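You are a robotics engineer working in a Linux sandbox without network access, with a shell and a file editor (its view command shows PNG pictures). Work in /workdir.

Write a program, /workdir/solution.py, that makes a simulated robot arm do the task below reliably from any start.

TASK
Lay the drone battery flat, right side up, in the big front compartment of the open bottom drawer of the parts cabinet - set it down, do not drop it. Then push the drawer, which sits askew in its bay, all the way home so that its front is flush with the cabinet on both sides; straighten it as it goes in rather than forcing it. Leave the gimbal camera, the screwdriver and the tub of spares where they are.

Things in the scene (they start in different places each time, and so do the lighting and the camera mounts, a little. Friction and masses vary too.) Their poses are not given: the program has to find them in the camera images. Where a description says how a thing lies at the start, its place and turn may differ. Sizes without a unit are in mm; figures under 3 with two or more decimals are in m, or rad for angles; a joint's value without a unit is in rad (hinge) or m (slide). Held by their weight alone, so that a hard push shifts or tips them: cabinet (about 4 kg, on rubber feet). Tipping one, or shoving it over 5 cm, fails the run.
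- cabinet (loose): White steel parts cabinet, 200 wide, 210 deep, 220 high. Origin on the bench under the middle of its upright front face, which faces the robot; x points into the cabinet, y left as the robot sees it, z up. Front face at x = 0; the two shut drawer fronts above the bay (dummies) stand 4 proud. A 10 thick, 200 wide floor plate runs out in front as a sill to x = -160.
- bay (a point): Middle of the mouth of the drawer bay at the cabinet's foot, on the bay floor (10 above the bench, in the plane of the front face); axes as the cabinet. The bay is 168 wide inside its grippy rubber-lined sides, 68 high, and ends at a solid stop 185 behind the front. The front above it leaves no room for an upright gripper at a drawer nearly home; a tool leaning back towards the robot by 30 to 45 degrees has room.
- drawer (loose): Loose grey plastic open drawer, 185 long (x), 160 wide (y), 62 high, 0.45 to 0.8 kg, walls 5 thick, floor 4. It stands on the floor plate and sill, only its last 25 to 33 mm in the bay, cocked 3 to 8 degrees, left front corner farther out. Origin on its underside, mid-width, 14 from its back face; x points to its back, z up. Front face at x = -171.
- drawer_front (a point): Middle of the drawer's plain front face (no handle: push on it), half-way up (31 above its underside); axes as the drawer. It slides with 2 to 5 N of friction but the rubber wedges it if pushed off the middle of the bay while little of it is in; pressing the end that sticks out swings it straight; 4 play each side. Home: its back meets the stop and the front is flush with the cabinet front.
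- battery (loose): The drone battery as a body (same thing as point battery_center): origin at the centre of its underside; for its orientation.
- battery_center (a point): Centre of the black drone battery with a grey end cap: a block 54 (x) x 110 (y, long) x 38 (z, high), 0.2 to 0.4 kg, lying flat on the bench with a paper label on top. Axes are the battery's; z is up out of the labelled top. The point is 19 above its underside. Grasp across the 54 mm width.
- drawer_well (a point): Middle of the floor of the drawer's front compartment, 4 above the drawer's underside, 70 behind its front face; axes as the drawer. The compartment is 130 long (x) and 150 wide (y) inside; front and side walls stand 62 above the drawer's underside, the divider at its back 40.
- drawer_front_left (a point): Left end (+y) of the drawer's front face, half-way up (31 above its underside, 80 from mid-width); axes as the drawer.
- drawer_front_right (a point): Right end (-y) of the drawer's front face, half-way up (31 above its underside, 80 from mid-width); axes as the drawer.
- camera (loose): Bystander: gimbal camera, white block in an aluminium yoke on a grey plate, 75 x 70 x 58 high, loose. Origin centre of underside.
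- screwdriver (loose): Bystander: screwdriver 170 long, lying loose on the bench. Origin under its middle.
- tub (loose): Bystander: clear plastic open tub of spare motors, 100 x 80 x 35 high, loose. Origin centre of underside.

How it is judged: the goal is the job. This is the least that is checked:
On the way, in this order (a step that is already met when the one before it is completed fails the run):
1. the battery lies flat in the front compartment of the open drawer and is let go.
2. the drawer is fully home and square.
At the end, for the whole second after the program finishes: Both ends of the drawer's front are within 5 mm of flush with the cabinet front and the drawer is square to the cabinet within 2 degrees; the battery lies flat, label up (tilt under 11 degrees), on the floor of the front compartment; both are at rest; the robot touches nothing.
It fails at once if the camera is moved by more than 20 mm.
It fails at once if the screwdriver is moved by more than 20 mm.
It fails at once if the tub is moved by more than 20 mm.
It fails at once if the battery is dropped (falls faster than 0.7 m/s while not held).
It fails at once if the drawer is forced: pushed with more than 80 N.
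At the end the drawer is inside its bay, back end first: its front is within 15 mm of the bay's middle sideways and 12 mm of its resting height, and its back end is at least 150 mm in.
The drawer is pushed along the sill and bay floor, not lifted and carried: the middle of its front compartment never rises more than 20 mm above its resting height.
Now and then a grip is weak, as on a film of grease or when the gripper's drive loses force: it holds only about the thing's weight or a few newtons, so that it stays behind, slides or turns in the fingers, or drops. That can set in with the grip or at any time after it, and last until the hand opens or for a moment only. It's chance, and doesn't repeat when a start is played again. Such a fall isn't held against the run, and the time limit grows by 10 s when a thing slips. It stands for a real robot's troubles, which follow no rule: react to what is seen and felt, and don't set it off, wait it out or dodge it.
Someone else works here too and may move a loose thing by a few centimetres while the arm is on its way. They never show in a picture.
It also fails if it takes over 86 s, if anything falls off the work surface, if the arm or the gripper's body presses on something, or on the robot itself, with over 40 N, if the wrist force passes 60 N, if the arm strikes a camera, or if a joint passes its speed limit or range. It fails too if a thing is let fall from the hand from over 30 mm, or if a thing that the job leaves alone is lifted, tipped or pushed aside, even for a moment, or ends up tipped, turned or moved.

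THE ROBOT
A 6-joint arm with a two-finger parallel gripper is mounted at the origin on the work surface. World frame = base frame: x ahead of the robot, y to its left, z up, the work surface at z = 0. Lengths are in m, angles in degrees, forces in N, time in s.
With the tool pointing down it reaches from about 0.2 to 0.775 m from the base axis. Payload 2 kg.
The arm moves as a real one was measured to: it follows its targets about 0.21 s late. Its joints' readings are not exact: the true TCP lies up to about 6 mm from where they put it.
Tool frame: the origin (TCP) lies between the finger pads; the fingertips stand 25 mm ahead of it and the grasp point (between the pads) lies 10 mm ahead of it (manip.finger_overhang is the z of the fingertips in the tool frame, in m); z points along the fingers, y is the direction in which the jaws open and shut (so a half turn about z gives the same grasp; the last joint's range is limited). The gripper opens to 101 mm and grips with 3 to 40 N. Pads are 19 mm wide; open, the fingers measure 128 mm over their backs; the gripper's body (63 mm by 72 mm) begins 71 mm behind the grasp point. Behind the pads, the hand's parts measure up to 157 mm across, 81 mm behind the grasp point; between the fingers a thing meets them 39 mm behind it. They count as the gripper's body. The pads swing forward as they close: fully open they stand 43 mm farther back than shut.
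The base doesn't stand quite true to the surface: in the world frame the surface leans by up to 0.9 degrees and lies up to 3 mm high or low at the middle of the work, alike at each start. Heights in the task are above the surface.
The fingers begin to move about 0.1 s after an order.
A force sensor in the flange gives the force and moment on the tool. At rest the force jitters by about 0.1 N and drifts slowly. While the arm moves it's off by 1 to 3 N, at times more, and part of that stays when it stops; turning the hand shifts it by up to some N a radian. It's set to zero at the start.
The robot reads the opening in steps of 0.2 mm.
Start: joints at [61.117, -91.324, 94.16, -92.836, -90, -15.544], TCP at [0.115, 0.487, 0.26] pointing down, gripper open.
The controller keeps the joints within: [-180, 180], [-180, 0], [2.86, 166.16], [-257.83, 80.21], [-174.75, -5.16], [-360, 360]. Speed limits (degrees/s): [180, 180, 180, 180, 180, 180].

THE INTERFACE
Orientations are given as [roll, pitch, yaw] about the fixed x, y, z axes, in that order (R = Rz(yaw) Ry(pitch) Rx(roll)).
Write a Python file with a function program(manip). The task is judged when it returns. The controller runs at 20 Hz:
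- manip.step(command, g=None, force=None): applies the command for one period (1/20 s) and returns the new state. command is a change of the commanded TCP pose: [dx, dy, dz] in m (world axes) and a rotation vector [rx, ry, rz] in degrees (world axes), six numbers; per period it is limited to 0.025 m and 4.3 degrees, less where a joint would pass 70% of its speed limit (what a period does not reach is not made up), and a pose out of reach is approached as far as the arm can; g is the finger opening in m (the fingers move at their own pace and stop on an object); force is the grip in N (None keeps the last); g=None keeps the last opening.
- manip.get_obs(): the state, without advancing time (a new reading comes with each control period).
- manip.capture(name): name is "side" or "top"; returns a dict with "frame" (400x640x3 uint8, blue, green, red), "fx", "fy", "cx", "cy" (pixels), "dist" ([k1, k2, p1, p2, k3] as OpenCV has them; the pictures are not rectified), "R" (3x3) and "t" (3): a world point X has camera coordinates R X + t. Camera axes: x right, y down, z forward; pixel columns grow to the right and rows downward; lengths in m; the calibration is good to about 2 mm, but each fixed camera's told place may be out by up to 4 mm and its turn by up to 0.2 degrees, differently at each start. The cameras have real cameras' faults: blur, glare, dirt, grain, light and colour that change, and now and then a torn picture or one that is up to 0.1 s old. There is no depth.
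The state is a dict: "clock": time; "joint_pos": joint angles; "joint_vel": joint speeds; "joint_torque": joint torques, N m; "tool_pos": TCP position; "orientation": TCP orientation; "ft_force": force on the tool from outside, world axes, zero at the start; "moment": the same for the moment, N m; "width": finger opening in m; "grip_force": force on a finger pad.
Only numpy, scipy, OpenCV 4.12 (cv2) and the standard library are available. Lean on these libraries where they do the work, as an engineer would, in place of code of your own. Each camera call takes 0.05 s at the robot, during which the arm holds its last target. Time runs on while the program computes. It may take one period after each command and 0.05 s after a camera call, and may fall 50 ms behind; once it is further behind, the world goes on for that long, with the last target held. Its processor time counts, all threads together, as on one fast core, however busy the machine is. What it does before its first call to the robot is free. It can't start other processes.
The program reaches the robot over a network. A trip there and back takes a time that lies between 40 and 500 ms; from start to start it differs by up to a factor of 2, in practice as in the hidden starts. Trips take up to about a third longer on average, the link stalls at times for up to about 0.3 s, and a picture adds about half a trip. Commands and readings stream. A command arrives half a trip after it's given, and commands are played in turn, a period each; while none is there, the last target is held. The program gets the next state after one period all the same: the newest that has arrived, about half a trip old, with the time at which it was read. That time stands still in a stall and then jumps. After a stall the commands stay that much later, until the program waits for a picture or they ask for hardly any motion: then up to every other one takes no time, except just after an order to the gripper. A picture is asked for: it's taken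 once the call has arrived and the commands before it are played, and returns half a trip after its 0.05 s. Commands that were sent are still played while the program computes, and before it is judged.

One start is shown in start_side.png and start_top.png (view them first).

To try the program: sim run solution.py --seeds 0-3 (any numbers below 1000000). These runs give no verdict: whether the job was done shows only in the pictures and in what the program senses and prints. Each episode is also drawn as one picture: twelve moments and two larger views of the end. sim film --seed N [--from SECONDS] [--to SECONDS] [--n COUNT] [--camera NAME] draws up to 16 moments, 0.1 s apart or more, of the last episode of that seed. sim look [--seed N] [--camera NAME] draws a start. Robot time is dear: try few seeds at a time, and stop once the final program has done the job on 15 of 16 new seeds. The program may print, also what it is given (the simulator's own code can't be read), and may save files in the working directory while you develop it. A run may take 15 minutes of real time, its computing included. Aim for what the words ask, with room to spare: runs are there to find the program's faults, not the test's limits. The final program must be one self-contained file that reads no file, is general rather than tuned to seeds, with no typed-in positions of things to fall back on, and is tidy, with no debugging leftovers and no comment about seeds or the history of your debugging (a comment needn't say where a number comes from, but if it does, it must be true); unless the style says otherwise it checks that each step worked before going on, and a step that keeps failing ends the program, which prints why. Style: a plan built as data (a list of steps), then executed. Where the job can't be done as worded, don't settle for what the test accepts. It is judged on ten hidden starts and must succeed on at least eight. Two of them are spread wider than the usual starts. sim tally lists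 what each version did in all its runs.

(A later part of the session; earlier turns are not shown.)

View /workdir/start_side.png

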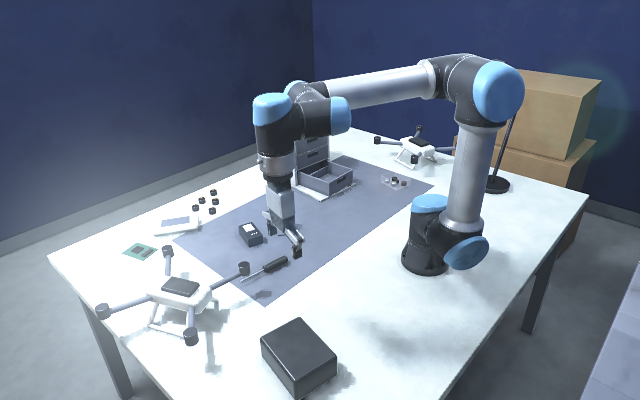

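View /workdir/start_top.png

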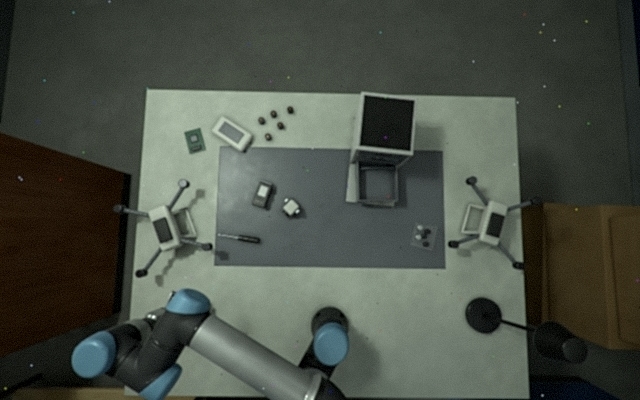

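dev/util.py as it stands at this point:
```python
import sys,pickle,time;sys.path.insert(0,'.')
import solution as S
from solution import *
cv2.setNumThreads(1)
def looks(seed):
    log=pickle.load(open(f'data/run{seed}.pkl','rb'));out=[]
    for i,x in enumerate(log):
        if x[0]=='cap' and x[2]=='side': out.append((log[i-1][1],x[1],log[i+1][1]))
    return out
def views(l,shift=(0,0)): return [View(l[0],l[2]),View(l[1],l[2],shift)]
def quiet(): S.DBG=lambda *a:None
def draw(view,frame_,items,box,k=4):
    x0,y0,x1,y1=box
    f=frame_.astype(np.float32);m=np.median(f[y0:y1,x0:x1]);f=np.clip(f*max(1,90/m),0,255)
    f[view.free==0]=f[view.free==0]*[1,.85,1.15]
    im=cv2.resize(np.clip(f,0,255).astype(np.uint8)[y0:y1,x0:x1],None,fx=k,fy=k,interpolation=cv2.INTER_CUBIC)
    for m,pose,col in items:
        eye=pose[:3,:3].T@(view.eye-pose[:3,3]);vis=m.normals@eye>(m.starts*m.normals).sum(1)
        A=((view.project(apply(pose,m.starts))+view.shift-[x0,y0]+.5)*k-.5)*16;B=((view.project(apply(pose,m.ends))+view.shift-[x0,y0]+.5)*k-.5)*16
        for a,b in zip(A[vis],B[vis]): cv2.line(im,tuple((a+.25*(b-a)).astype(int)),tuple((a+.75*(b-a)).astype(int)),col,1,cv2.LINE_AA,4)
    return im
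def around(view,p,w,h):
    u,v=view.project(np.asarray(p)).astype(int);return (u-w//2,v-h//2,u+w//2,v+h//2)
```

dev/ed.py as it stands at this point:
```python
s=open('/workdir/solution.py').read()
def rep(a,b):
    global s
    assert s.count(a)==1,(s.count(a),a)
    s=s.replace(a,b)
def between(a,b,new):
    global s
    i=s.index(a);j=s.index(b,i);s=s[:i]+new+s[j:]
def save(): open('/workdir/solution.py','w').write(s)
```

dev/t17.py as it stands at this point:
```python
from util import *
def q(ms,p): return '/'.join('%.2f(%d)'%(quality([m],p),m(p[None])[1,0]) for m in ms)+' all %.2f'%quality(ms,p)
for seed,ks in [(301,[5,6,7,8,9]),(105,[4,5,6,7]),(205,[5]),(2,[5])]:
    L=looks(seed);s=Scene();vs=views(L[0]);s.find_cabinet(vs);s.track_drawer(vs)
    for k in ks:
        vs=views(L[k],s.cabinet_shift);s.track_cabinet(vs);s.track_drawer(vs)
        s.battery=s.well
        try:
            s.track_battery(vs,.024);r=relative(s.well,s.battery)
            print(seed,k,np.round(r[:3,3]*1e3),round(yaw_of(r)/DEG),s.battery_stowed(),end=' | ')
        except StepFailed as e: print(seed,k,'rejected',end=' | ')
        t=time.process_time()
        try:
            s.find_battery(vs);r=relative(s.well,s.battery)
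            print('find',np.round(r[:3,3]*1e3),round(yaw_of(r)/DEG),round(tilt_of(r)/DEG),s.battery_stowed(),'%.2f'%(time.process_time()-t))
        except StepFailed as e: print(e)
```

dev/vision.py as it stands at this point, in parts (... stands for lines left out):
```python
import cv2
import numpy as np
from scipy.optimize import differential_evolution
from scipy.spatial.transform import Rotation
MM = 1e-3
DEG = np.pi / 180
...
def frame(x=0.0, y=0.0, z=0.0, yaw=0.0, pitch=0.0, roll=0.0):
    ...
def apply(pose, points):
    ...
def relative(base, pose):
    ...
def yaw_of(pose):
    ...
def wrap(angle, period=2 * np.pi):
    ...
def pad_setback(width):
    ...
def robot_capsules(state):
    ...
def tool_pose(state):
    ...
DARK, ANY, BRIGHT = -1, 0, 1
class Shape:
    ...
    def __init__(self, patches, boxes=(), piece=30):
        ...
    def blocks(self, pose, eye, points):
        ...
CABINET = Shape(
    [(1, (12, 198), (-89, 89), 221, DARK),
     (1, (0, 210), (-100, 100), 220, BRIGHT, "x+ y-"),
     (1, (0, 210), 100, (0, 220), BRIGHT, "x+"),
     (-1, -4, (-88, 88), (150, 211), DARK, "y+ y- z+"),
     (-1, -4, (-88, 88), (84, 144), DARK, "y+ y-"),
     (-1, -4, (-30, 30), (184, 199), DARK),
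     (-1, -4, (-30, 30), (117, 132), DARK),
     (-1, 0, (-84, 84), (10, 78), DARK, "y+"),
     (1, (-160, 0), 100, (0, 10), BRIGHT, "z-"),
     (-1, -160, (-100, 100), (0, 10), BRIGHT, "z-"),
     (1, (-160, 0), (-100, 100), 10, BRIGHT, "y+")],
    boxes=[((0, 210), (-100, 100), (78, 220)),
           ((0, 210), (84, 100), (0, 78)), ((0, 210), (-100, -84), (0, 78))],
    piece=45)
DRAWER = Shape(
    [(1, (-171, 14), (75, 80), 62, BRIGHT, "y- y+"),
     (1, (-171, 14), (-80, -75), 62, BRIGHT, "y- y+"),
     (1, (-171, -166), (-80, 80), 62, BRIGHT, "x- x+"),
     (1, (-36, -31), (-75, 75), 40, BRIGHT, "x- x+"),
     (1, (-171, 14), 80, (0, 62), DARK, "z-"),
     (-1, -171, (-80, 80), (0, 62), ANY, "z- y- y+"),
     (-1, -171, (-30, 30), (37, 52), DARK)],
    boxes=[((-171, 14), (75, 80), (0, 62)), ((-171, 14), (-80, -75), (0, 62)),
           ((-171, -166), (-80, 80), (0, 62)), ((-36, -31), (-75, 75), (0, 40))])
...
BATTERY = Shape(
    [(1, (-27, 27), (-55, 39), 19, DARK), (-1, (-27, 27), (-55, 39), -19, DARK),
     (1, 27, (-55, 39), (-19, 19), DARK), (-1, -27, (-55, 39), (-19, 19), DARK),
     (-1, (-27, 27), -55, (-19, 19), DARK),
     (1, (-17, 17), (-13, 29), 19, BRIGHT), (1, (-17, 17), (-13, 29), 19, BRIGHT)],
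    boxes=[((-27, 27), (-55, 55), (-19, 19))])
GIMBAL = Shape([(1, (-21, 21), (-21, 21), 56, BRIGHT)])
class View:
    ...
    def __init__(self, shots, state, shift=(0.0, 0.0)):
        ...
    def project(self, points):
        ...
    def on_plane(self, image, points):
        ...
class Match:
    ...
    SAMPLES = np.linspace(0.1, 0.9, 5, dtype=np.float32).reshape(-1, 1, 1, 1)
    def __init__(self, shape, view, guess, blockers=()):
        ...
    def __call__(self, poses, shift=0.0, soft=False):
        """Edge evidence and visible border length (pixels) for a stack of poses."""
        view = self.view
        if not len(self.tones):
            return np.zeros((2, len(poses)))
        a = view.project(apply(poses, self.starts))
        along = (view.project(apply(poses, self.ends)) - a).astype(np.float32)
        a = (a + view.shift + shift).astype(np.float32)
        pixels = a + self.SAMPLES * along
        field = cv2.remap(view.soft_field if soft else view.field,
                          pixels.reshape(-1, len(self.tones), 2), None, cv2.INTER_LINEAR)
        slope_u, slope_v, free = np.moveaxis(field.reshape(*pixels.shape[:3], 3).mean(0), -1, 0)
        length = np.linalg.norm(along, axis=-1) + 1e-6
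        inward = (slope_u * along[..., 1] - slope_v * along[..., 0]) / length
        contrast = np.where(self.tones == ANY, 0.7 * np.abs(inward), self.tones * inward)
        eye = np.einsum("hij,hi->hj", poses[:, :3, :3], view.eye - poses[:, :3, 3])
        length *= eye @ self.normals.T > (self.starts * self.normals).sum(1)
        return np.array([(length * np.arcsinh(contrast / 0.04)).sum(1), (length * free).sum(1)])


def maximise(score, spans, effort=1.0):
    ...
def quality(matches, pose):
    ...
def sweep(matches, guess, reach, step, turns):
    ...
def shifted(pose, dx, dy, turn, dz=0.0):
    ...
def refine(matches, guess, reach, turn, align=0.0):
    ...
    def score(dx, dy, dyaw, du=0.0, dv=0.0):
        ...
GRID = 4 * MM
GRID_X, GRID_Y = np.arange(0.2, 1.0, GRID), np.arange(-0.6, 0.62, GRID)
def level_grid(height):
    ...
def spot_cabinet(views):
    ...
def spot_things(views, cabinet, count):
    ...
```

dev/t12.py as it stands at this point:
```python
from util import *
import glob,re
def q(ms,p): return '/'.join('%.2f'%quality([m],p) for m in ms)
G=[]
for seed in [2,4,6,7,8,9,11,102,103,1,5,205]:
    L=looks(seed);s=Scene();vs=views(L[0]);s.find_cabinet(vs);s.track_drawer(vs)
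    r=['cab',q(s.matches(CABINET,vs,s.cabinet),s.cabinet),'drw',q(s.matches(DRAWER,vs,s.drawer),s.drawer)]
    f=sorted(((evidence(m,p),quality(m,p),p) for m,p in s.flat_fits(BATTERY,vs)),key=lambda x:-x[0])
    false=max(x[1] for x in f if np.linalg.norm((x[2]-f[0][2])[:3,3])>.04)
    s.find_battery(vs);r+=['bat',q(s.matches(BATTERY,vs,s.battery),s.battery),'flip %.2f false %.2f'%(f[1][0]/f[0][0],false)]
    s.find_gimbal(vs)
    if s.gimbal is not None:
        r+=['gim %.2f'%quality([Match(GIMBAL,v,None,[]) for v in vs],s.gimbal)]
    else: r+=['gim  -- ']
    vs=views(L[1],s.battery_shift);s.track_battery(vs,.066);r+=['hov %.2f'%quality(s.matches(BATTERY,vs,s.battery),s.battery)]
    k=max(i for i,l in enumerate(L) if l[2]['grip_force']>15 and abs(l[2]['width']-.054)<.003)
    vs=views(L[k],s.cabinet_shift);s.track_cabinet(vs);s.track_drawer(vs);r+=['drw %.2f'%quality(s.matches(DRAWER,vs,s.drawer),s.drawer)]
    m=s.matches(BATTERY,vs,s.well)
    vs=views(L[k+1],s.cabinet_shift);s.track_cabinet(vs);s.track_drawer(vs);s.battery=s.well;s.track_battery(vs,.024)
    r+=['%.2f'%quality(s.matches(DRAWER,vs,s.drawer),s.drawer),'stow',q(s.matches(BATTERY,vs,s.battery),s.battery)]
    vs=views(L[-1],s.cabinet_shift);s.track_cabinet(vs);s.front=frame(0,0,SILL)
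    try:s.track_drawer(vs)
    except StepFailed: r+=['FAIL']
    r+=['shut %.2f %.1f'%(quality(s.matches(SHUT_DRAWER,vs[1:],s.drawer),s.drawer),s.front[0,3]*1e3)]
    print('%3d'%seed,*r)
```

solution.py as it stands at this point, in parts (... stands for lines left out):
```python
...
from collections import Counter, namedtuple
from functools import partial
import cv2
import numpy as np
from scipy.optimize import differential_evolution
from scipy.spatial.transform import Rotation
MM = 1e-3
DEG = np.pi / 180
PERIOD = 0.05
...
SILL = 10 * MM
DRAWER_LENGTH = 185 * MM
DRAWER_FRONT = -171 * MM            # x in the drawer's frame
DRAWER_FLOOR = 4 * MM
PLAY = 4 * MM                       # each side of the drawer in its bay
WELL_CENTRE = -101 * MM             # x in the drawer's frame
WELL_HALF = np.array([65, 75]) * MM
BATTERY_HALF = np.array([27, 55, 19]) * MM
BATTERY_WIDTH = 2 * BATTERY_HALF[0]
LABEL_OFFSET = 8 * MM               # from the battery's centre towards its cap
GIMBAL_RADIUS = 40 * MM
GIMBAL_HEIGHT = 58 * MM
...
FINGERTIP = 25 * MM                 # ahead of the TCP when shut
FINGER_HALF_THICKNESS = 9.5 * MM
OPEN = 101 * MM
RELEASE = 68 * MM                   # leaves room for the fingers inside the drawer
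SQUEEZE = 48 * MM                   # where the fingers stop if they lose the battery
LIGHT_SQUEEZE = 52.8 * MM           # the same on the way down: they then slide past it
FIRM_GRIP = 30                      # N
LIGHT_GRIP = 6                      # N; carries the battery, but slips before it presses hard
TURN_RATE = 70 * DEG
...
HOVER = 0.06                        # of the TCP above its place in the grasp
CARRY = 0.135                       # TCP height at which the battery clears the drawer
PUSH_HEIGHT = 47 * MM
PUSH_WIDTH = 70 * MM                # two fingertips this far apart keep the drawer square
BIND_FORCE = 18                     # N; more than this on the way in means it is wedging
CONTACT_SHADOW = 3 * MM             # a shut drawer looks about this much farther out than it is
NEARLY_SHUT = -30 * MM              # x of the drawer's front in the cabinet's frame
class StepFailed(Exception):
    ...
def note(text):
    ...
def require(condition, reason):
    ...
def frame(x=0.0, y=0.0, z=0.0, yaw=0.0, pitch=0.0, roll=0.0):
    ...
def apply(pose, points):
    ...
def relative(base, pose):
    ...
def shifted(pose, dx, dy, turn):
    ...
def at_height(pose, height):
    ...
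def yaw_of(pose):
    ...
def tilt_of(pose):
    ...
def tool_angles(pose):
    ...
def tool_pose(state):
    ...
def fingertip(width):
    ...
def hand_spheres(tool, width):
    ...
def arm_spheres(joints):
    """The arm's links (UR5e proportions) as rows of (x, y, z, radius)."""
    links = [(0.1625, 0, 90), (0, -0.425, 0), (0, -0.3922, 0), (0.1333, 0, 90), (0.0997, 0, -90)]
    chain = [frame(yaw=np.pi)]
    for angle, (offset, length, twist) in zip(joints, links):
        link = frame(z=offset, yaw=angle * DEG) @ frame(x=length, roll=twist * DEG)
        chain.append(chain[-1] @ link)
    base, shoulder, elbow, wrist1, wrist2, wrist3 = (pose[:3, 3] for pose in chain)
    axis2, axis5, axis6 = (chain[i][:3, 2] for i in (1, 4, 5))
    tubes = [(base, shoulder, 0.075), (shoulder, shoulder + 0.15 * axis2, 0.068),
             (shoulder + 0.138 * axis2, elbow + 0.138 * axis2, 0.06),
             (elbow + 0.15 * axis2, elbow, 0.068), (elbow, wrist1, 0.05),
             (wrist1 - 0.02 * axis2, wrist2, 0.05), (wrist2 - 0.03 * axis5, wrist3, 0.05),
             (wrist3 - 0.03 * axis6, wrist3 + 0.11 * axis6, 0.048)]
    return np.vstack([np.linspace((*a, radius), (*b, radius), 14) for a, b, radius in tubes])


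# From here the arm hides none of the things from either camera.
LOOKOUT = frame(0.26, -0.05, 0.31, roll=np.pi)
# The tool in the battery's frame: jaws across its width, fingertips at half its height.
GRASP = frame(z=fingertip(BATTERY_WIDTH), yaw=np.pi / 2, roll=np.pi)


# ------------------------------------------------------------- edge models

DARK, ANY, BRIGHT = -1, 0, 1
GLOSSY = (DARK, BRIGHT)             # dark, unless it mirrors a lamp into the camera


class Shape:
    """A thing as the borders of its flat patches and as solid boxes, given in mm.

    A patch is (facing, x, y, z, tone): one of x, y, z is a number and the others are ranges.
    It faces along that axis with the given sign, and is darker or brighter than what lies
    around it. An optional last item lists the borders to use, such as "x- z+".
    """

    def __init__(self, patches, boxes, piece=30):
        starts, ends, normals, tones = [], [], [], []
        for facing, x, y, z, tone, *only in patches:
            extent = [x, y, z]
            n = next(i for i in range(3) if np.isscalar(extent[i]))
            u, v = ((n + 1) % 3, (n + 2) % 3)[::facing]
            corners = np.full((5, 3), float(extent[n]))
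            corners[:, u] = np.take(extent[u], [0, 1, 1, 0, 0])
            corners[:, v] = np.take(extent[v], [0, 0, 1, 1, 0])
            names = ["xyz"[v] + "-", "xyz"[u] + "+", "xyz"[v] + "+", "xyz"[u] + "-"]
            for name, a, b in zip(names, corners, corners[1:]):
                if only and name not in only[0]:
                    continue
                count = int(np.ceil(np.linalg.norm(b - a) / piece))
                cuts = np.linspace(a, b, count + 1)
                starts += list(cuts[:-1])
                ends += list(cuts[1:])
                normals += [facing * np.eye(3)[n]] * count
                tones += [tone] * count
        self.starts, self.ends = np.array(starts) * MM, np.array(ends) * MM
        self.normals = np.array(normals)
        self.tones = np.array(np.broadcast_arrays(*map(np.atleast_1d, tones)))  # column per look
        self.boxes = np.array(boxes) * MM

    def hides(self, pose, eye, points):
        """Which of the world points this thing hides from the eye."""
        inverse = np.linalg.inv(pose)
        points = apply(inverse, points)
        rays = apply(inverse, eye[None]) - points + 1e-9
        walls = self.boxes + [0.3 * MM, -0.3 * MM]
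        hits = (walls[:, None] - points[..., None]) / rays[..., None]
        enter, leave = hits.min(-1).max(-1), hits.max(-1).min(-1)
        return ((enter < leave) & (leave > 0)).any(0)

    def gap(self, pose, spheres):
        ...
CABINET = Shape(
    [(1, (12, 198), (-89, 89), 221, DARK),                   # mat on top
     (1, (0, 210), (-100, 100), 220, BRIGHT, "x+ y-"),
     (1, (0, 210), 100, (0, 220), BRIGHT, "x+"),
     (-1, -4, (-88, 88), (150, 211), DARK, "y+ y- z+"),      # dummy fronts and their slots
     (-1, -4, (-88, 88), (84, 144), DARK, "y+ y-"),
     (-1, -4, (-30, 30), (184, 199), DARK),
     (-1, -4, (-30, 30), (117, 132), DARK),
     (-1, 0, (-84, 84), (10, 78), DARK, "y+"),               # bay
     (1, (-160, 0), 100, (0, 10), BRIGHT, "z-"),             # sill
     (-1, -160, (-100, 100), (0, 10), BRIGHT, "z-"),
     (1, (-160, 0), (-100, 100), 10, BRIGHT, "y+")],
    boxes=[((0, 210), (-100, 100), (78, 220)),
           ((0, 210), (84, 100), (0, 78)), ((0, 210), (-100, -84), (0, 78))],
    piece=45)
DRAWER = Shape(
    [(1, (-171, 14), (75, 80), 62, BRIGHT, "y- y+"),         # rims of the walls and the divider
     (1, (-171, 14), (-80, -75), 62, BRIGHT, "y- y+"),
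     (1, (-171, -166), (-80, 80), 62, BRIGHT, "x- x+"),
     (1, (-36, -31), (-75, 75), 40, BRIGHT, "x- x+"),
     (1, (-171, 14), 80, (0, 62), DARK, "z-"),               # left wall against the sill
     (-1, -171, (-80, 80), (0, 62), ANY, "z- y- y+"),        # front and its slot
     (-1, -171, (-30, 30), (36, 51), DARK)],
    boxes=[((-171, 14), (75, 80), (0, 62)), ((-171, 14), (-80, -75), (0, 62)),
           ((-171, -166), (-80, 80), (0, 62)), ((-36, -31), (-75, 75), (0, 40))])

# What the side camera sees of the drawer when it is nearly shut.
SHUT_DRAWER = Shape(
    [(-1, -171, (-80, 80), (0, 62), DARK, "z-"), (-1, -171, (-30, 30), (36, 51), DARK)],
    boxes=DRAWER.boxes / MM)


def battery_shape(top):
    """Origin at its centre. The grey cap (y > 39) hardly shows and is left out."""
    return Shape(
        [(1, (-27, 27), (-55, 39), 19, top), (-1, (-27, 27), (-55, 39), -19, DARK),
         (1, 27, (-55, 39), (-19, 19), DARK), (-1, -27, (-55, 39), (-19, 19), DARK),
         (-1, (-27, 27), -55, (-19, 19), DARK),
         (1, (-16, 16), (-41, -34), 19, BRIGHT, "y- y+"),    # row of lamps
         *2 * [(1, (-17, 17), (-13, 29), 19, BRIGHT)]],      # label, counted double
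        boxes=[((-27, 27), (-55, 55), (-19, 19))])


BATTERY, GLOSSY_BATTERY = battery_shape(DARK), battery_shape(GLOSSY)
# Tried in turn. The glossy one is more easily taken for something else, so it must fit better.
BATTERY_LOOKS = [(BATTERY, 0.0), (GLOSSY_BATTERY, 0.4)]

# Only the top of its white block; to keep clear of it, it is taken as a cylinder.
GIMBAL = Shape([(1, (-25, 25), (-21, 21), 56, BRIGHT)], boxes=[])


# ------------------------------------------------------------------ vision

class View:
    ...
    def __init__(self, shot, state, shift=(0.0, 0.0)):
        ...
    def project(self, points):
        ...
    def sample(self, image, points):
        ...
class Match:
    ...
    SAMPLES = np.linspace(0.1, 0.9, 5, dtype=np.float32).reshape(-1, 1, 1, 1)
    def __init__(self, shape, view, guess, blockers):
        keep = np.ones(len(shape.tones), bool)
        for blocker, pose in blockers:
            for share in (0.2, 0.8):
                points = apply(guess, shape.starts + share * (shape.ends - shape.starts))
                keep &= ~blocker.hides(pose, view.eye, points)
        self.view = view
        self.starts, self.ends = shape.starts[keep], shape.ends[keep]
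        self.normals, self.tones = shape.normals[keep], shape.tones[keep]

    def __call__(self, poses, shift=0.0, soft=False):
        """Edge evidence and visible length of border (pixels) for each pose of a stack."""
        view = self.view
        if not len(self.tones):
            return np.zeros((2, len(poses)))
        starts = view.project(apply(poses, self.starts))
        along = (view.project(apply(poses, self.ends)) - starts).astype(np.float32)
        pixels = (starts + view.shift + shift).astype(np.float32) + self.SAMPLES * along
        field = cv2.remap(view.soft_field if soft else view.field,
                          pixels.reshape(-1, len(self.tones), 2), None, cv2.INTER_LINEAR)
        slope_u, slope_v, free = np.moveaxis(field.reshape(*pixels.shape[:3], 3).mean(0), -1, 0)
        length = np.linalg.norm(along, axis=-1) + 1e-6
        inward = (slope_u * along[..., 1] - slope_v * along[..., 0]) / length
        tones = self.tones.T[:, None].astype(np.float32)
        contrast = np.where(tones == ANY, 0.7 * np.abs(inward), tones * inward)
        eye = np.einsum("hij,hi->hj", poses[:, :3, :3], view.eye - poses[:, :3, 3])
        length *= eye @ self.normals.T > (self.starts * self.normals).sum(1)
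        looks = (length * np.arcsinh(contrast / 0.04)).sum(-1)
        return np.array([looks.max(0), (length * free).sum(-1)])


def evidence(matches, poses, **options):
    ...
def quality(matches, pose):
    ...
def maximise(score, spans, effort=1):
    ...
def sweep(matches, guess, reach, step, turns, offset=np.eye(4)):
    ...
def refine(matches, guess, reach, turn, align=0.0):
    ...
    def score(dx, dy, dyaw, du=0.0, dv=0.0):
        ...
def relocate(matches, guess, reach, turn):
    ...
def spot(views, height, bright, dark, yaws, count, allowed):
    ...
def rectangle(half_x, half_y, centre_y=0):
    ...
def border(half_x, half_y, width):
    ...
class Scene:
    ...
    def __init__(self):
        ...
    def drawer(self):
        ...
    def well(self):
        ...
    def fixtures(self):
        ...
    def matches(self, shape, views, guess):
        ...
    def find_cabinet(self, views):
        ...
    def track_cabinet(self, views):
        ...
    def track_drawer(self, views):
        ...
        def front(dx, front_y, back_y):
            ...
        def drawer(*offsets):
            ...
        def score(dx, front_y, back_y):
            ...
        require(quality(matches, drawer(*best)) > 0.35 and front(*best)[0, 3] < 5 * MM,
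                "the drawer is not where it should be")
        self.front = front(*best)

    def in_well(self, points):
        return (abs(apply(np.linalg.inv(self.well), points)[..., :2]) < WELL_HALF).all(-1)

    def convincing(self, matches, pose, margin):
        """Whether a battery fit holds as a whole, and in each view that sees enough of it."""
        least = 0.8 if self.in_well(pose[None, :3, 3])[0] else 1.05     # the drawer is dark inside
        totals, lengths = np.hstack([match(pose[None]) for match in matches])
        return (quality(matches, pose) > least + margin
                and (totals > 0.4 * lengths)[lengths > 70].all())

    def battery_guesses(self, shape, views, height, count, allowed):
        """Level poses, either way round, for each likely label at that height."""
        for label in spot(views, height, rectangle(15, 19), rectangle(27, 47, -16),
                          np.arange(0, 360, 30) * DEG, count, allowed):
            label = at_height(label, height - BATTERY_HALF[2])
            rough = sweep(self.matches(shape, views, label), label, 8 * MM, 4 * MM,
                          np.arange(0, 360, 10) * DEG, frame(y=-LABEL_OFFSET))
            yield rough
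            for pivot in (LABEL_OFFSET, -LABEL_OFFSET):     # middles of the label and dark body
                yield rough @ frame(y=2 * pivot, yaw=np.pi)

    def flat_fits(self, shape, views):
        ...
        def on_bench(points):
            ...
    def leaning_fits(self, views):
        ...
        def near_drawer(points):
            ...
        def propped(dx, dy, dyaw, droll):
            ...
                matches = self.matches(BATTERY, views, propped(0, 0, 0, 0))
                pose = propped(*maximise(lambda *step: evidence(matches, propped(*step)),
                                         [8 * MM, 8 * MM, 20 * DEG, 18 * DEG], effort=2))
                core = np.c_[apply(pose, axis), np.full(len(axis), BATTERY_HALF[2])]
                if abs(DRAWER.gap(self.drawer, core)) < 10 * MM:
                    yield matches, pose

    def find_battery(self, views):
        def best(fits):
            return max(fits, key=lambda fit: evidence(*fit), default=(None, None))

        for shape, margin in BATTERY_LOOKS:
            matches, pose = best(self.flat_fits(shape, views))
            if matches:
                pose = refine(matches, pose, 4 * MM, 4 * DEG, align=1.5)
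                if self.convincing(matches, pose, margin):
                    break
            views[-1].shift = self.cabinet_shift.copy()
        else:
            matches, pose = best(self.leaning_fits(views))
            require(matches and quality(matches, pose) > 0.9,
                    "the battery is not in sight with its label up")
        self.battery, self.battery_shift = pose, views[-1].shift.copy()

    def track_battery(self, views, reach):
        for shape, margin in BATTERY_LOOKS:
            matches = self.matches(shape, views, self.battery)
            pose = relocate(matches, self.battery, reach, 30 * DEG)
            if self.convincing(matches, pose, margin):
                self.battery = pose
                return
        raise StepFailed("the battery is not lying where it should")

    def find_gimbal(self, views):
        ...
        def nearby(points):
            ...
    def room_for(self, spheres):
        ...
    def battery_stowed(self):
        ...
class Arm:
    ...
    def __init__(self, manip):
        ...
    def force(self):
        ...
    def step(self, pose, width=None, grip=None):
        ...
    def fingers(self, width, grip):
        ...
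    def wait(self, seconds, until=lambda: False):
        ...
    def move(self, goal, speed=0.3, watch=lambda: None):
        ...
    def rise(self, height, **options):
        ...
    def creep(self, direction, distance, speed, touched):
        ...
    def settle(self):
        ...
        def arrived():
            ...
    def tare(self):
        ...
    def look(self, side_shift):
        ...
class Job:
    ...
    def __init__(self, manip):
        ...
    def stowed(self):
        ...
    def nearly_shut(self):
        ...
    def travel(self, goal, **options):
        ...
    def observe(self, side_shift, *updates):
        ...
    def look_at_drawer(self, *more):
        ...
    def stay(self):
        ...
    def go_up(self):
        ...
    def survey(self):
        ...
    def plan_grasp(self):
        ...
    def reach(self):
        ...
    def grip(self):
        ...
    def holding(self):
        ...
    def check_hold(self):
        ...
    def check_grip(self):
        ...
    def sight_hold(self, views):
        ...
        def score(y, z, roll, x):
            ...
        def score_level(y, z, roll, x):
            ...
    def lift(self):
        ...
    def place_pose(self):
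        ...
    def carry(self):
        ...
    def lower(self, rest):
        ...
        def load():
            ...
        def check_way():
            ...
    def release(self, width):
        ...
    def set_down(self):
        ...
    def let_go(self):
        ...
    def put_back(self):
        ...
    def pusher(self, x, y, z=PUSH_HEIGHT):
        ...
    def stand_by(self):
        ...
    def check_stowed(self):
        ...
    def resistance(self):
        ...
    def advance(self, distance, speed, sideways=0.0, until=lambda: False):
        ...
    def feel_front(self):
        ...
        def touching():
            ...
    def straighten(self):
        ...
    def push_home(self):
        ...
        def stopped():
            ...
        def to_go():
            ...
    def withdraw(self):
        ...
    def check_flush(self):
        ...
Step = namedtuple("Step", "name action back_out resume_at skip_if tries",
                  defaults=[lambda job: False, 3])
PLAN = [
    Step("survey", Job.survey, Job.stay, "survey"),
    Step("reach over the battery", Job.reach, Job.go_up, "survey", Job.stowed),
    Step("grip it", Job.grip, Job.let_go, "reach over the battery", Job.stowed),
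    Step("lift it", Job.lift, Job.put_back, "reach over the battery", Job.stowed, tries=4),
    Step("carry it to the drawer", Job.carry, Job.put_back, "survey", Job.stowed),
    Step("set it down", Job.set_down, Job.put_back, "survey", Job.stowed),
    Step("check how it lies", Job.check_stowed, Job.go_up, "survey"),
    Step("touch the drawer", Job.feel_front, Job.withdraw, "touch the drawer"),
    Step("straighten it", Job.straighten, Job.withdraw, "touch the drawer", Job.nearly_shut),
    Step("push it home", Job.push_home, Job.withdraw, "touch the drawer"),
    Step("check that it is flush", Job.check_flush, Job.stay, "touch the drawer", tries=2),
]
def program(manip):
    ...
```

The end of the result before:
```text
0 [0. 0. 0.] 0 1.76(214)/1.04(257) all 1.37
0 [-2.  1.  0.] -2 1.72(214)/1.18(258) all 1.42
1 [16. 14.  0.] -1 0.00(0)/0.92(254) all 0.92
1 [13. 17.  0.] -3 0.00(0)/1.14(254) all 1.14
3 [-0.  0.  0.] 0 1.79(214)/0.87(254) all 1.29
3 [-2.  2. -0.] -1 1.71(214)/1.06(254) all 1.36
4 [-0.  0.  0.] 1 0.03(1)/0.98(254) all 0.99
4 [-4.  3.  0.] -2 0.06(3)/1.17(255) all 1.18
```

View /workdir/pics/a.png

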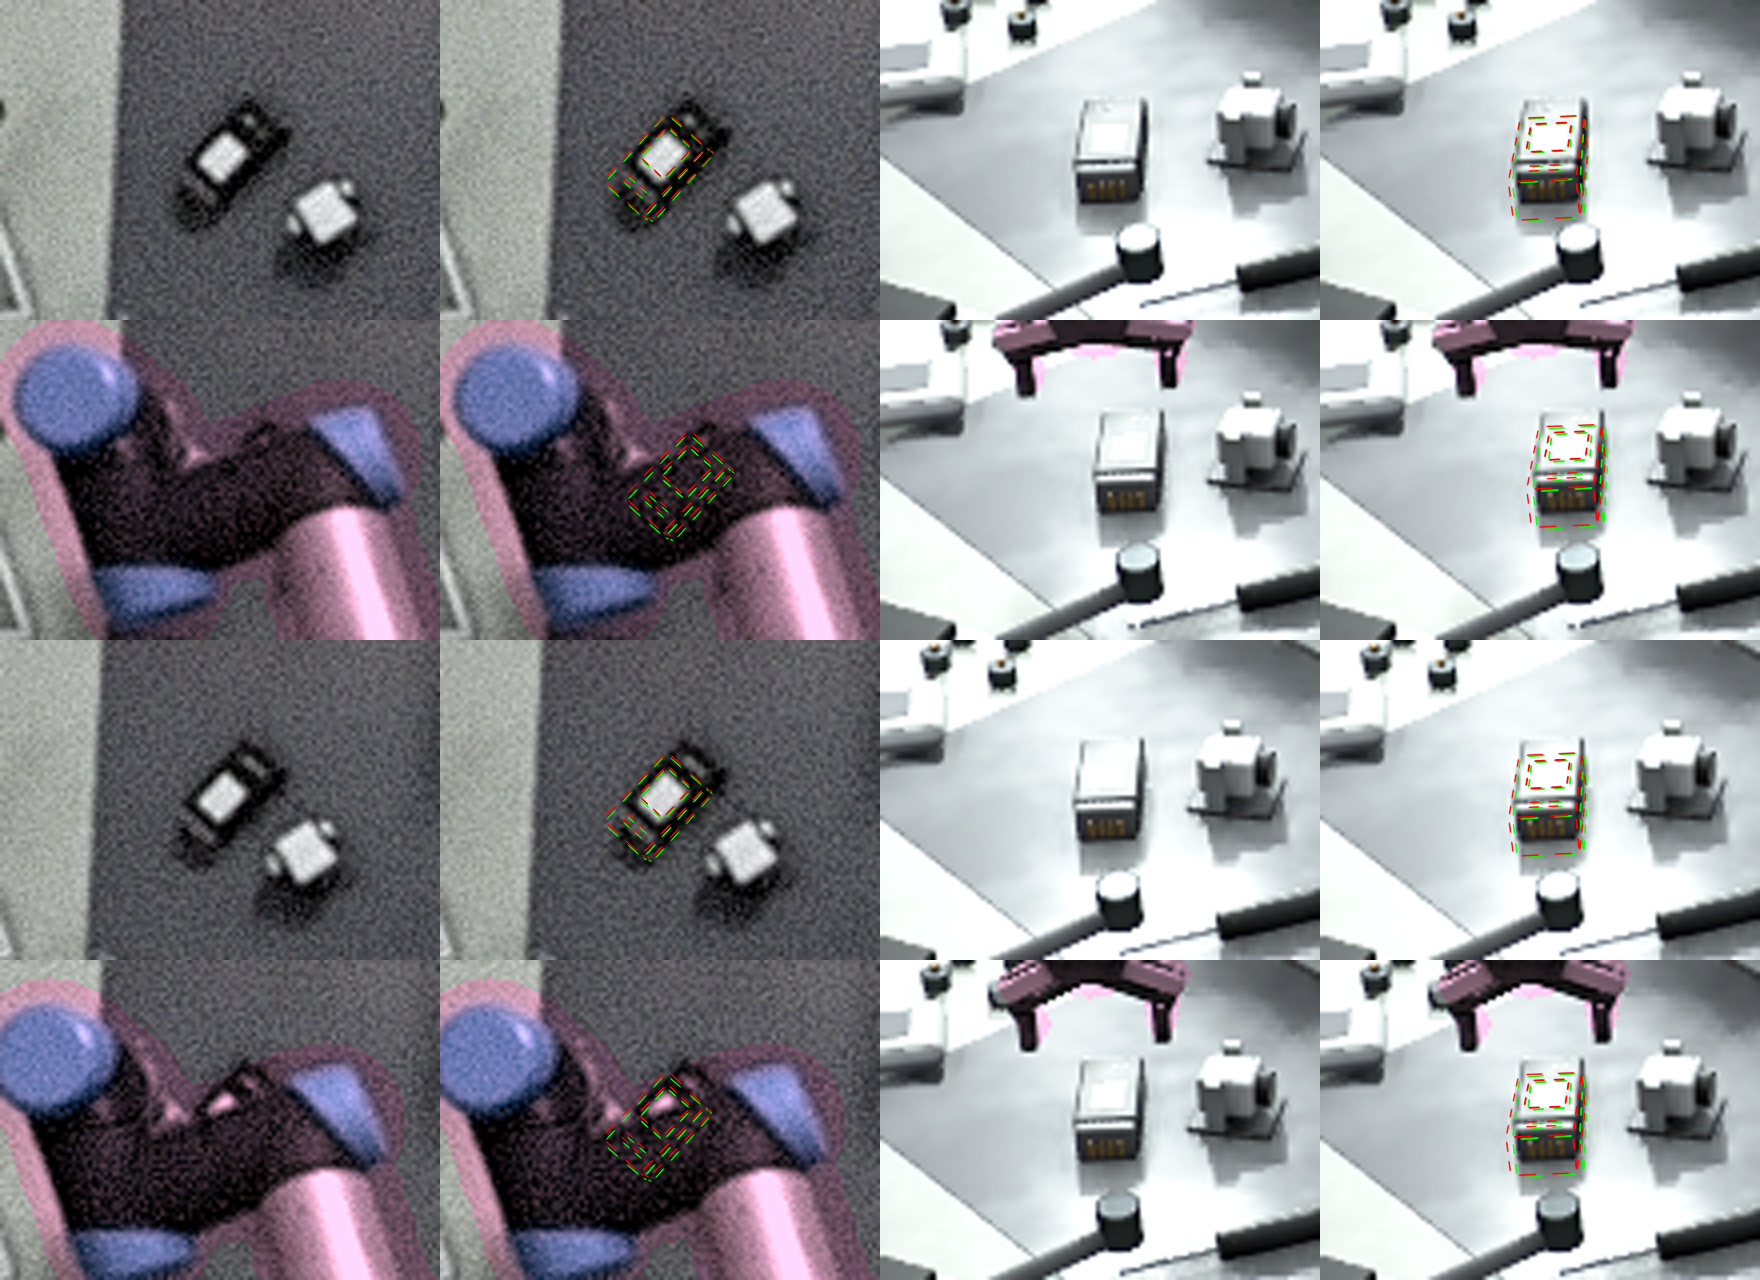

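```bash
cd /workdir && cat > dev/t20.py <<'E'
from util import *
LABEL=(1, (-17, 17), (-13, 29), 19, BRIGHT)
def sh(top):
  return Shape(top+[(1, 27, (-55, 55), (-19, 19), DARK), (-1, -27, (-55, 55), (-19, 19), DARK),
   (-1, (-27, 27), -55, (-19, 19), DARK),(1, (-27, 27), 55, (-19, 19), DARK),LABEL,LABEL],boxes=[])
SH=[sh([(1, (-27, 27), (-55, 55), 19, BRIGHT)]),sh([])]
def q(ms,p): return '/'.join('%4d'%m(p[None])[0,0] for m in ms)
class Either:
    def __init__(s,ms): s.ms=ms;s.view=ms[0].view
    def __call__(s,*a,**k):
        r=np.array([m(*a,**k) for m in s.ms]);return r[r[:,0].argmax(0),:,np.arange(r.shape[2])].T
for seed in [2,4,6,7,8,9,11,102,103,1,5,205,203,301,510,528,531,502]:
    L=looks(seed);s=Scene();vs=views(L[0]);s.find_cabinet(vs);s.track_drawer(vs);s.find_battery(vs)
    out=[]
    for S_ in (None,*SH):
        ms=[Either([Match(x,v,s.battery,s.fixtures) for x in (BATTERY,S_) if x]) for v in vs]
        r=[]
        for g in (np.eye(4),frame(y=.016,yaw=np.pi),frame(y=-.016,yaw=np.pi)):
            p=refine(ms,s.battery@g,.006,10*DEG);r.append('%s'%q(ms,p))
        out.append(' '.join(r))
    print('%3d'%seed,'  |  '.join(out))
E
python3 dev/t20.py
```

```text
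  2  400/ 406  340/ 340  276/ 233  |   400/ 406  339/ 341  276/ 233  |   400/ 406  338/ 342  276/ 233
  4  426/ 477  376/ 325  280/ 230  |   426/ 477  376/ 325  280/ 230  |   426/ 477  376/ 325  281/ 228
  6  440/ 469  352/ 378  283/ 256  |   440/ 469  321/ 409  283/ 256  |   440/ 469  351/ 378  283/ 256
  7  411/ 420  366/ 287  274/ 246  |   409/ 440  365/ 424  272/ 248  |   411/ 420  364/ 369  273/ 247
  8  447/ 443  357/ 273  312/ 248  |   447/ 443  356/ 454  311/ 249  |   446/ 444  362/ 360  311/ 249
  9  399/ 496  319/ 344  205/ 267  |   399/ 496  294/ 411  205/ 267  |   399/ 496  309/ 367  205/ 267
 11  400/ 457  333/ 306  270/ 200  |   400/ 457  316/ 336  270/ 199  |   400/ 457  331/ 318  258/ 232
102  452/ 484  393/ 388  300/ 320  |   443/ 498  389/ 415  300/ 320  |   452/ 483  393/ 388  300/ 320
103  426/ 473  376/ 334  290/ 250  |   426/ 473  372/ 402  289/ 251  |   426/ 473  377/ 368  289/ 252
  1  422/ 393  372/ 338  295/ 234  |   422/ 393  371/ 339  295/ 234  |   422/ 393  371/ 339  295/ 234
  5  394/ 368  331/ 265  228/ 200  |   394/ 368  331/ 301  228/ 200  |   394/ 368  332/ 290  228/ 200
205  450/ 410  408/ 350  319/ 204  |   452/ 436  407/ 364  319/ 204  |   452/ 422  407/ 350  319/ 204
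203  452/ 423  362/ 311  283/ 209  |   452/ 423  357/ 318  283/ 209  |   452/ 423  361/ 311  283/ 209
301  397/ 426  353/ 272  270/ 178  |   397/ 426  352/ 273  270/ 179  |   397/ 426  353/ 272  269/ 211
510  442/ 209  373/ 198  317/ 168  |   437/ 413  370/ 312  311/ 238  |   439/ 308  371/ 249  317/ 178
528  192/ 430  151/ 403  124/ 256  |   208/ 428  178/ 404  123/ 257  |   192/ 430  155/ 403  123/ 257
531  426/ 300  367/ 307  282/ 170  |   426/ 300  367/ 308  282/ 170  |   426/ 300  367/ 308  282/ 170
502  377/ 268  434/ 219  236/ 152  |   378/ 268  432/ 360  222/ 285  |   377/ 268  436/ 305  230/ 250
```

```bash
cd /workdir && cp solution.py dev/sol_shine1.py && cd dev && python3 - <<'E'
from ed import *
rep('''GLOSSY = (DARK, BRIGHT)             # dark, unless it mirrors a lamp into the camera
''','')
between('''    A patch is (facing''','''    def hides(''','''    A patch is (facing, x, y, z, tone): one of x, y, z is a number and the others are ranges.
    It faces along that axis with the given sign, and is darker or brighter than what lies
    around it. An optional last item lists the borders to use, such as "x- z+".
    Each look is a list of patches; in each view, the look that fits best counts.
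    """

    def __init__(self, *looks, boxes, piece=30):
        borders = [(*border, np.arange(len(looks)) == index) for index, look in enumerate(looks)
                   for patch in look for border in self.borders(piece, *patch)]
        self.starts, self.ends, self.normals, self.tones, self.looks = map(np.array, zip(*borders))
        self.boxes = np.array(boxes) * MM

    @staticmethod
    def borders(piece, facing, x, y, z, tone, only=None):
        """(start, end, normal, tone) for each piece of a patch's border."""
        extent = [x, y, z]
        n = next(i for i in range(3) if np.isscalar(extent[i]))
        u, v = ((n + 1) % 3, (n + 2) % 3)[::facing]
        corners = np.full((5, 3), float(extent[n]))
        corners[:, u] = np.take(extent[u], [0, 1, 1, 0, 0])
        corners[:, v] = np.take(extent[v], [0, 0, 1, 1, 0])
        names = ["xyz"[v] + "-", "xyz"[u] + "+", "xyz"[v] + "+", "xyz"[u] + "-"]
        for name, a, b in zip(names, corners, corners[1:]):
            if only is None or name in only:
                cuts = np.linspace(a, b, int(np.ceil(np.linalg.norm(b - a) / piece)) + 1) * MM
                for start, end in zip(cuts, cuts[1:]):
                    yield start, end, facing * np.eye(3)[n], tone

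''')
between('''
def battery_shape(top)''','''# Only the top of its white block''','''# The battery, with the origin at its centre. As a rule it is a dark block with a label and a
# row of lamps, and its grey cap (y > 39) hardly shows. Under a lamp's glare its top shines.
LABEL = 2 * [(1, (-17, 17), (-13, 29), 19, BRIGHT)]          # counted double
MATT = [(1, (-27, 27), (-55, 39), 19, DARK), (-1, (-27, 27), (-55, 39), -19, DARK),
        (1, 27, (-55, 39), (-19, 19), DARK), (-1, -27, (-55, 39), (-19, 19), DARK),
        (-1, (-27, 27), -55, (-19, 19), DARK),
        (1, (-16, 16), (-41, -34), 19, BRIGHT, "y- y+"), *LABEL]
SHINING = [(1, (-27, 27), (-55, 55), 19, BRIGHT), *LABEL,
           (1, 27, (-55, 55), (-19, 19), DARK), (-1, -27, (-55, 55), (-19, 19), DARK),
           (1, (-27, 27), 55, (-19, 19), DARK), (-1, (-27, 27), -55, (-19, 19), DARK)]
BATTERY = Shape(MATT, boxes=[((-27, 27), (-55, 55), (-19, 19))])
GLOSSY_BATTERY = Shape(MATT, SHINING, boxes=BATTERY.boxes / MM)

''')
rep('''        self.normals, self.tones = shape.normals[keep], shape.tones[keep]
''','''        self.normals, self.tones = shape.normals[keep], shape.tones[keep]
        self.looks = shape.looks[keep]
''')
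rep('''        tones = self.tones.T[:, None].astype(np.float32)
        contrast = np.where(tones == ANY, 0.7 * np.abs(inward), tones * inward)
''','''        contrast = np.where(self.tones == ANY, 0.7 * np.abs(inward), self.tones * inward)
''')
rep('''        looks = (length * np.arcsinh(contrast / 0.04)).sum(-1)
        return np.array([looks.max(0), (length * free).sum(-1)])
''','''        sums = np.array([length * np.arcsinh(contrast / 0.04), length * free]) @ self.looks
        return sums[:, np.arange(len(poses)), sums[0].argmax(1)]
''')
save()
E
cd ..; grep -n "BATTERY.boxes\|BATTERY.gap\|BATTERY.hides" solution.py
cat > dev/t21.py <<'E'
from util import *
def q(ms,p): return '/'.join('%5.2f'%quality([m],p) for m in ms)+' all %.2f'%quality(ms,p)
def d(a,b): r=relative(a,b);return '(%3.0f %3.0f %3.0f)'%(r[0,3]*1e3,r[1,3]*1e3,yaw_of(r)/DEG)
for seed in [2,4,6,7,8,9,11,102,103,1,5,205,203,301,510,528,531,502,105]:
    L=looks(seed);s=Scene();vs=views(L[0]);s.find_cabinet(vs);s.track_drawer(vs)
    fits=lambda sh:sorted(((evidence(m,p),quality(m,p),p) for m,p in s.flat_fits(sh,vs)),key=lambda x:-x[0])
    f=fits(BATTERY);p=f[0][2];ms=s.matches(GLOSSY_BATTERY,vs,p)
    p=max((refine(ms,p@g,.006,10*DEG) for g in (np.eye(4),frame(y=.016,yaw=np.pi),frame(y=-.016,yaw=np.pi))),key=lambda p:evidence(ms,p))
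    p=refine(ms,p,.004,4*DEG,1.5);shift=vs[1].shift.copy()
    g=fits(GLOSSY_BATTERY);false=max(x[1] for x in g if np.linalg.norm((x[2]-p)[:3,3])>.04)
    r=[d(f[0][2],p),d(p,g[0][2]),q(ms,p),'false %.2f'%false]
    vs=views(L[1],shift);a=relocate(s.matches(BATTERY,vs,p),p,.066,30*DEG);ms=s.matches(GLOSSY_BATTERY,vs,p);b=relocate(ms,p,.066,30*DEG)
    r+=['| hov',d(p,a),d(p,b),'%.2f'%quality(ms,b)]
    ks=[i for i,l in enumerate(L) if l[2]['grip_force']>15 and abs(l[2]['width']-.054)<.003]
    if ks:
        k=4 if seed==105 else max(ks)+1
        vs=views(L[k],s.cabinet_shift);s.track_cabinet(vs);s.track_drawer(vs);p=s.well
        a=relocate(s.matches(BATTERY,vs,p),p,.024,30*DEG);ms=s.matches(GLOSSY_BATTERY,vs,p);b=relocate(ms,p,.024,30*DEG)
        r+=['| stow',d(p,a),d(p,b),q(ms,b)]
        vs=views(L[0],s.cabinet_shift);s.track_cabinet(vs);s.track_drawer(vs);p=s.well
        ms=s.matches(GLOSSY_BATTERY,vs,p);b=relocate(ms,p,.024,30*DEG);r+=['empty %.2f'%quality(ms,b)]
    print('%3d'%seed,*r)
E
python3 dev/t21.py
```

```text
254:GLOSSY_BATTERY = Shape(MATT, SHINING, boxes=BATTERY.boxes / MM)
  2 (  1  -3  -0) ( -0  -0   0)  1.63/ 1.99 all 1.79 false 1.03 | hov (  6 -18  -1) (  2 -17 -10) 1.64 | stow (  6   4  -2) (  9   6   5)  1.77/ 2.25 all 1.93 empty 0.93
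  4 ( -2   2   0) (  0   0   0)  2.00/ 1.86 all 1.92 false 1.09 | hov (  0   2  -1) (  0   2  -1) 1.90 | stow ( -1   4   3) ( -0   4   0)  1.76/ 2.41 all 1.96 empty 0.74
  6 (  1  -2   1) (  0  -0   1)  1.81/ 1.83 all 1.82 false 0.82 | hov (  6  -0  -1) ( -0  -0   0) 1.81 | stow ( -2   3  -0) (  1   5   2)  1.59/ 2.17 all 1.77 empty 0.78
  7 ( -0   0  -2) ( -0   0   0)  1.93/ 1.74 all 1.83 false 1.11 | hov ( -2   1   3) ( -2   0  -2) 1.71 | stow (  3   1   2) (  5   2   5)  1.66/ 1.96 all 1.75 empty 1.01
  8 (  1   1  -1) (  0  -0   1)  1.85/ 1.84 all 1.84 false 1.24 | hov (-15  13   2) (-15  14   2) 1.81 | stow (  2   6   5) ( -4   5  -4)  1.77/ 2.03 all 1.85 empty 0.83
  9 (  1   2   0) (  0  -0   0)  2.08/ 1.91 all 1.98 false 0.54 | hov ( -8 -21  -2) ( -8 -21  -2) 1.91 | stow (  4   1   2) (  8   2   7)  1.70/ 1.47 all 1.62 empty 0.69
 11 (  0   0  -0) ( -0   0   0)  1.91/ 1.90 all 1.90 false 1.03 | hov (  0   2  -3) (  0   2  -3) 1.86 | stow ( -2  13   4) (-10  11 -10)  1.63/ 2.91 all 2.01 empty 0.80
102 (  1  -1   3) (  0   0   1)  1.85/ 1.82 all 1.83 false 1.14 | hov (-21  19  -3) (-21  19  -3) 2.01 | stow (  9   3  -1) (  8   2  -1)  1.73/ 3.04 all 2.15 empty 0.93
103 (  1   2   1) (  0  -0  -1)  1.76/ 1.90 all 1.83 false 1.17 | hov ( 17  -5  -2) ( 17  -4  10) 1.95 | stow (  3  13  -2) (  4  13  -3)  1.81/ 2.58 all 2.08 empty 0.80
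  1 (  1  -0  -1) ( -0   0   1)  2.00/ 2.20 all 2.09 false 1.01 | hov ( -0  -0   1) ( -0  -0   1) 2.10 | stow ( -1  -1  -2) ( -0  -1  -2)  1.45/ 1.81 all 1.58 empty 0.73
  5 (  2   0  -2) ( -0   0   1)  1.63/ 1.85 all 1.73 false 0.78 | hov ( -0   0   1) ( -0   0   1) 1.83 | stow (  0   5   0) (  2   5   6)  1.71/ 1.55 all 1.66 empty 1.10
205 (  0  -1  -2) ( -0  -0  -0)  2.14/ 1.76 all 1.94 false 0.48 | hov (-23   3   3) (-23   0   2) 1.67 | stow (  6  -1  -0) (  9   1   6)  1.42/ 1.19 all 1.34 empty 0.82
203 ( -1  -0   0) (  0  -0  -0)  1.83/ 1.86 all 1.85 false 1.19 | hov (-20  14  -4) (-20  14  -4) 1.80 | stow (  7  -4   2) (  5  -4   5)  1.86/ 2.53 all 2.06 empty 0.86
301 (  1   1  -0) (  0  -0  -0)  1.61/ 1.71 all 1.66 false 1.16 | hov (-20  11  -0) (-20  11  -0) 2.11 | stow (  2  -1  -6) (  3  -1  -4)  1.76/ 2.33 all 1.93 empty 0.87
510 (  0  -1   1) (  0   0  -0)  2.10/ 1.79 all 1.93 false 1.03 | hov (  1   3  -2) ( -0   0  -0) 1.81 | stow ( -1  -3  -0) ( -1  -3   4)  1.90/ 1.93 all 1.91 empty 0.91
528 (  1  -2   0) ( -0   0  -0)  0.86/ 2.16 all 1.44 false 0.75 | hov ( -0  -0  -1) (  0   0  -1) 2.17 | stow (  2   2  -1) (  5   2   2)  1.36/ 2.76 all 1.80 empty 0.82
531 (  0  -1  -1) (  0   0   0)  2.00/ 1.64 all 1.83 false 0.91 | hov (  0  -0  -1) (  0  -0  -1) 1.52 | stow (  3  -4  -1) (  3  -3 -10)  1.38/ 1.94 all 1.55 empty 0.48
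502 (  1  12 178) ( -0  -0  -0)  1.82/ 1.47 all 1.65 false 0.80 | hov (-15 -11  -3) (-15 -15  -0) 1.36
105 (  2   0  -2) ( -0   0   1)  1.63/ 1.85 all 1.73 false 0.78 | hov ( -0   0   1) ( -0   0   1) 1.86 | stow (  5  12  -5) (  5  12  -6)  1.56/-0.21 all 0.86 empty 1.10
```

```bash
cd /workdir/dev && python3 - <<'E'
from ed import *
rep('''BATTERY = Shape(MATT, boxes=[((-27, 27), (-55, 55), (-19, 19))])
GLOSSY_BATTERY = Shape(MATT, SHINING, boxes=BATTERY.boxes / MM)
''','''BATTERY = Shape(MATT, boxes=[])
GLOSSY_BATTERY = Shape(MATT, SHINING, boxes=[])     # more easily taken for something else
''')
rep('''    def convincing(self, matches, pose, margin):''','''    def convincing(self, matches, pose, least=0.0):''')
rep('''        least = 0.8 if self.in_well(pose[None, :3, 3])[0] else 1.05     # the drawer is dark inside
''','''        usual = 0.8 if self.in_well(pose[None, :3, 3])[0] else 1.05     # the drawer is dark inside
''')
rep('''quality(matches, pose) > least + margin''','''quality(matches, pose) > max(least, usual)''')
rep('''            for pivot in (LABEL_OFFSET, -LABEL_OFFSET):     # middles of the label and dark body
                yield rough @ frame(y=2 * pivot, yaw=np.pi)
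''','''            yield rough @ frame(y=2 * LABEL_OFFSET, yaw=np.pi)
''')
rep('''    def find_battery(self, views):
''','''    def right_way_round(self, views, pose):
        """The best of a flat fit and its half turns about the label and about the dark body."""
        matches = self.matches(BATTERY, views, pose) + self.matches(GLOSSY_BATTERY, views, pose)
        turned = [pose @ frame(y=side * 2 * LABEL_OFFSET, yaw=np.pi) for side in (1, -1)]
        return max((refine(matches, guess, 6 * MM, 6 * DEG) for guess in [pose, *turned]),
                   key=lambda fit: evidence(matches, fit))

    def find_battery(self, views):
''')
rep('''        for shape, margin in BATTERY_LOOKS:
            matches, pose = best(self.flat_fits(shape, views))
            if matches:
                pose = refine(matches, pose, 4 * MM, 4 * DEG, align=1.5)
                if self.convincing(matches, pose, margin):
''','''        for shape, least in ((BATTERY, 0.0), (GLOSSY_BATTERY, 1.4)):
            matches, pose = best(self.flat_fits(shape, views))
            if matches:
                pose = refine(matches, self.right_way_round(views, pose), 4 * MM, 4 * DEG, 1.5)
                if self.convincing(matches, pose, least):
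''')
rep('''        for shape, margin in BATTERY_LOOKS:
            matches = self.matches(shape, views, self.battery)
            pose = relocate(matches, self.battery, reach, 30 * DEG)
            if self.convincing(matches, pose, margin):
''','''        for shape, least in ((BATTERY, 0.0), (GLOSSY_BATTERY, 1.15)):
            matches = self.matches(shape, views, self.battery)
            pose = relocate(matches, self.battery, reach, 30 * DEG)
            if self.convincing(matches, pose, least):
''')
save()
E
cd ..; python3 dev/t17.py; python3 dev/t12.py; cat > dev/t22.py <<'E'
from util import *
def d(a,b): r=relative(a,b);return '(%3.0f %3.0f %3.0f)'%(r[0,3]*1e3,r[1,3]*1e3,yaw_of(r)/DEG)
L=looks(502);s=Scene()
for k in range(len(L)):
    t=time.process_time()
    if L[k][2]['tool_pos'][2]>.28:
        vs=views(L[k]);s.find_cabinet(vs);s.track_drawer(vs);s.find_battery(vs);s.find_gimbal(vs);p=s.battery
    else: s.battery=p;s.track_battery(views(L[k],s.battery_shift),.066)
    print(k,np.round(s.battery[:2,3]*1e3),round(yaw_of(s.battery)/DEG),s.gimbal is not None,'%.2f s'%(time.process_time()-t))
E
python3 dev/t22.py
```

```text
301 5 [ 3. -1.  0.] -4 True | find [ 4. -3.  0.] -4 0 True 1.16
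301 6 [ 4. -2.  0.] -4 True | find [ 4. -3.  0.] -3 0 True 1.23
301 7 [ 3. -3.  0.] -4 True | the battery is not in sight with its label up
301 8 [ 3. -2. -0.] -4 True | find [ 4. -3.  0.] -4 0 True 1.26
301 9 [ 3. -2.  0.] -4 True | find [ 3. -3.  0.] -3 0 True 1.21
105 4 rejected | find [-1. 32. 28.] -2 35 False 1.64
105 5 rejected | find [-2. 33. 28.] -1 35 False 1.76
105 6 rejected | find [-2. 33. 28.] -2 35 False 1.74
105 7 rejected | find [-1. 33. 28.] -1 34 False 1.77
205 5 [ 6. -1.  0.] 0 True | find [ 6. -1.  0.] 0 0 True 0.50
2 5 [6. 4. 0.] -2 True | find [6. 3. 0.] -1 0 True 0.44
  2 cab 2.38/2.50 drw 0.99/1.21 bat 1.62/1.99 flip 0.85 false 0.80 gim 2.41 hov 1.99 drw 1.10 1.02 stow 1.78/1.38 shut 2.05 -4.0
  4 cab 2.25/2.43 drw 0.64/1.31 bat 2.00/1.86 flip 0.77 false 0.80 gim  --  hov 1.90 drw 1.17 0.75 stow 1.77/1.76 shut 1.90 -1.4
  6 cab 2.11/2.54 drw 0.46/1.12 bat 1.81/2.18 flip 0.80 false 0.45 gim 2.56 hov 2.21 drw 0.96 0.88 stow 1.83/1.33 shut 1.80 -5.2
  7 cab 2.08/2.44 drw 0.83/1.42 bat 1.93/1.70 flip 0.79 false 0.73 gim 2.19 hov 1.70 drw 1.16 1.02 stow 1.68/1.49 shut 1.68 -4.0
  8 cab 2.52/2.48 drw 0.64/1.13 bat 1.85/1.80 flip 0.72 false 0.81 gim  --  hov 1.82 drw 0.90 0.94 stow 1.22/1.37 shut 1.95 -5.2
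  9 cab 2.39/2.45 drw 0.82/1.08 bat 2.09/1.90 flip 0.75 false 0.32 gim 2.40 hov 1.92 drw 1.00 0.84 stow 1.71/1.75 shut 1.73 -3.5
 11 cab 2.49/2.40 drw 0.63/1.42 bat 1.91/1.89 flip 0.74 false 0.68 gim 2.52 hov 1.86 drw 1.00 0.90 stow 1.07/1.71 shut 1.99 -3.9
102 cab 1.91/1.94 drw 0.42/1.44 bat 1.86/2.09 flip 0.83 false 0.56 gim 2.37 hov 2.01 drw 1.00 0.88 stow 1.45/0.87 shut 1.79 -2.3
103 cab 2.43/2.69 drw 0.65/1.19 bat 1.76/1.90 flip 0.79 false 0.66 gim 2.34 hov 1.90 drw 0.85 0.68 stow 1.81/1.37 shut 1.74 -3.0
  1 cab 2.64/2.55 drw 0.76/1.25 bat 2.00/2.20 flip 0.87 false 0.69 gim  --  hov 2.10 drw 0.92 0.88 stow 1.52/1.81 shut 1.75 -1.4
  5 cab 2.67/2.47 drw 0.90/1.29 bat 1.63/1.84 flip 0.78 false 0.34 gim  --  hov 1.83 drw 1.14 0.99 stow 1.76/1.55 shut 1.96 -1.4
205 cab 2.01/1.76 drw 0.78/0.84 bat 2.13/1.96 flip 0.87 false 0.51 gim  --  hov 1.87 drw 0.71 0.83 stow 1.55/0.94 shut 0.71 -3.6
0 [524. 349.] 47 True 0.81 s
1 [527. 326.] 49 True 1.35 s
2 [525. 328.] 46 True 0.48 s
3 [524. 329.] 47 True 0.81 s
4 [524. 329.] 46 True 0.33 s
5 [524. 329.] 46 True 0.47 s
6 [524. 329.] 47 True 0.85 s
7 [525. 329.] 46 True 0.30 s
8 [525. 329.] 46 True 0.44 s
```

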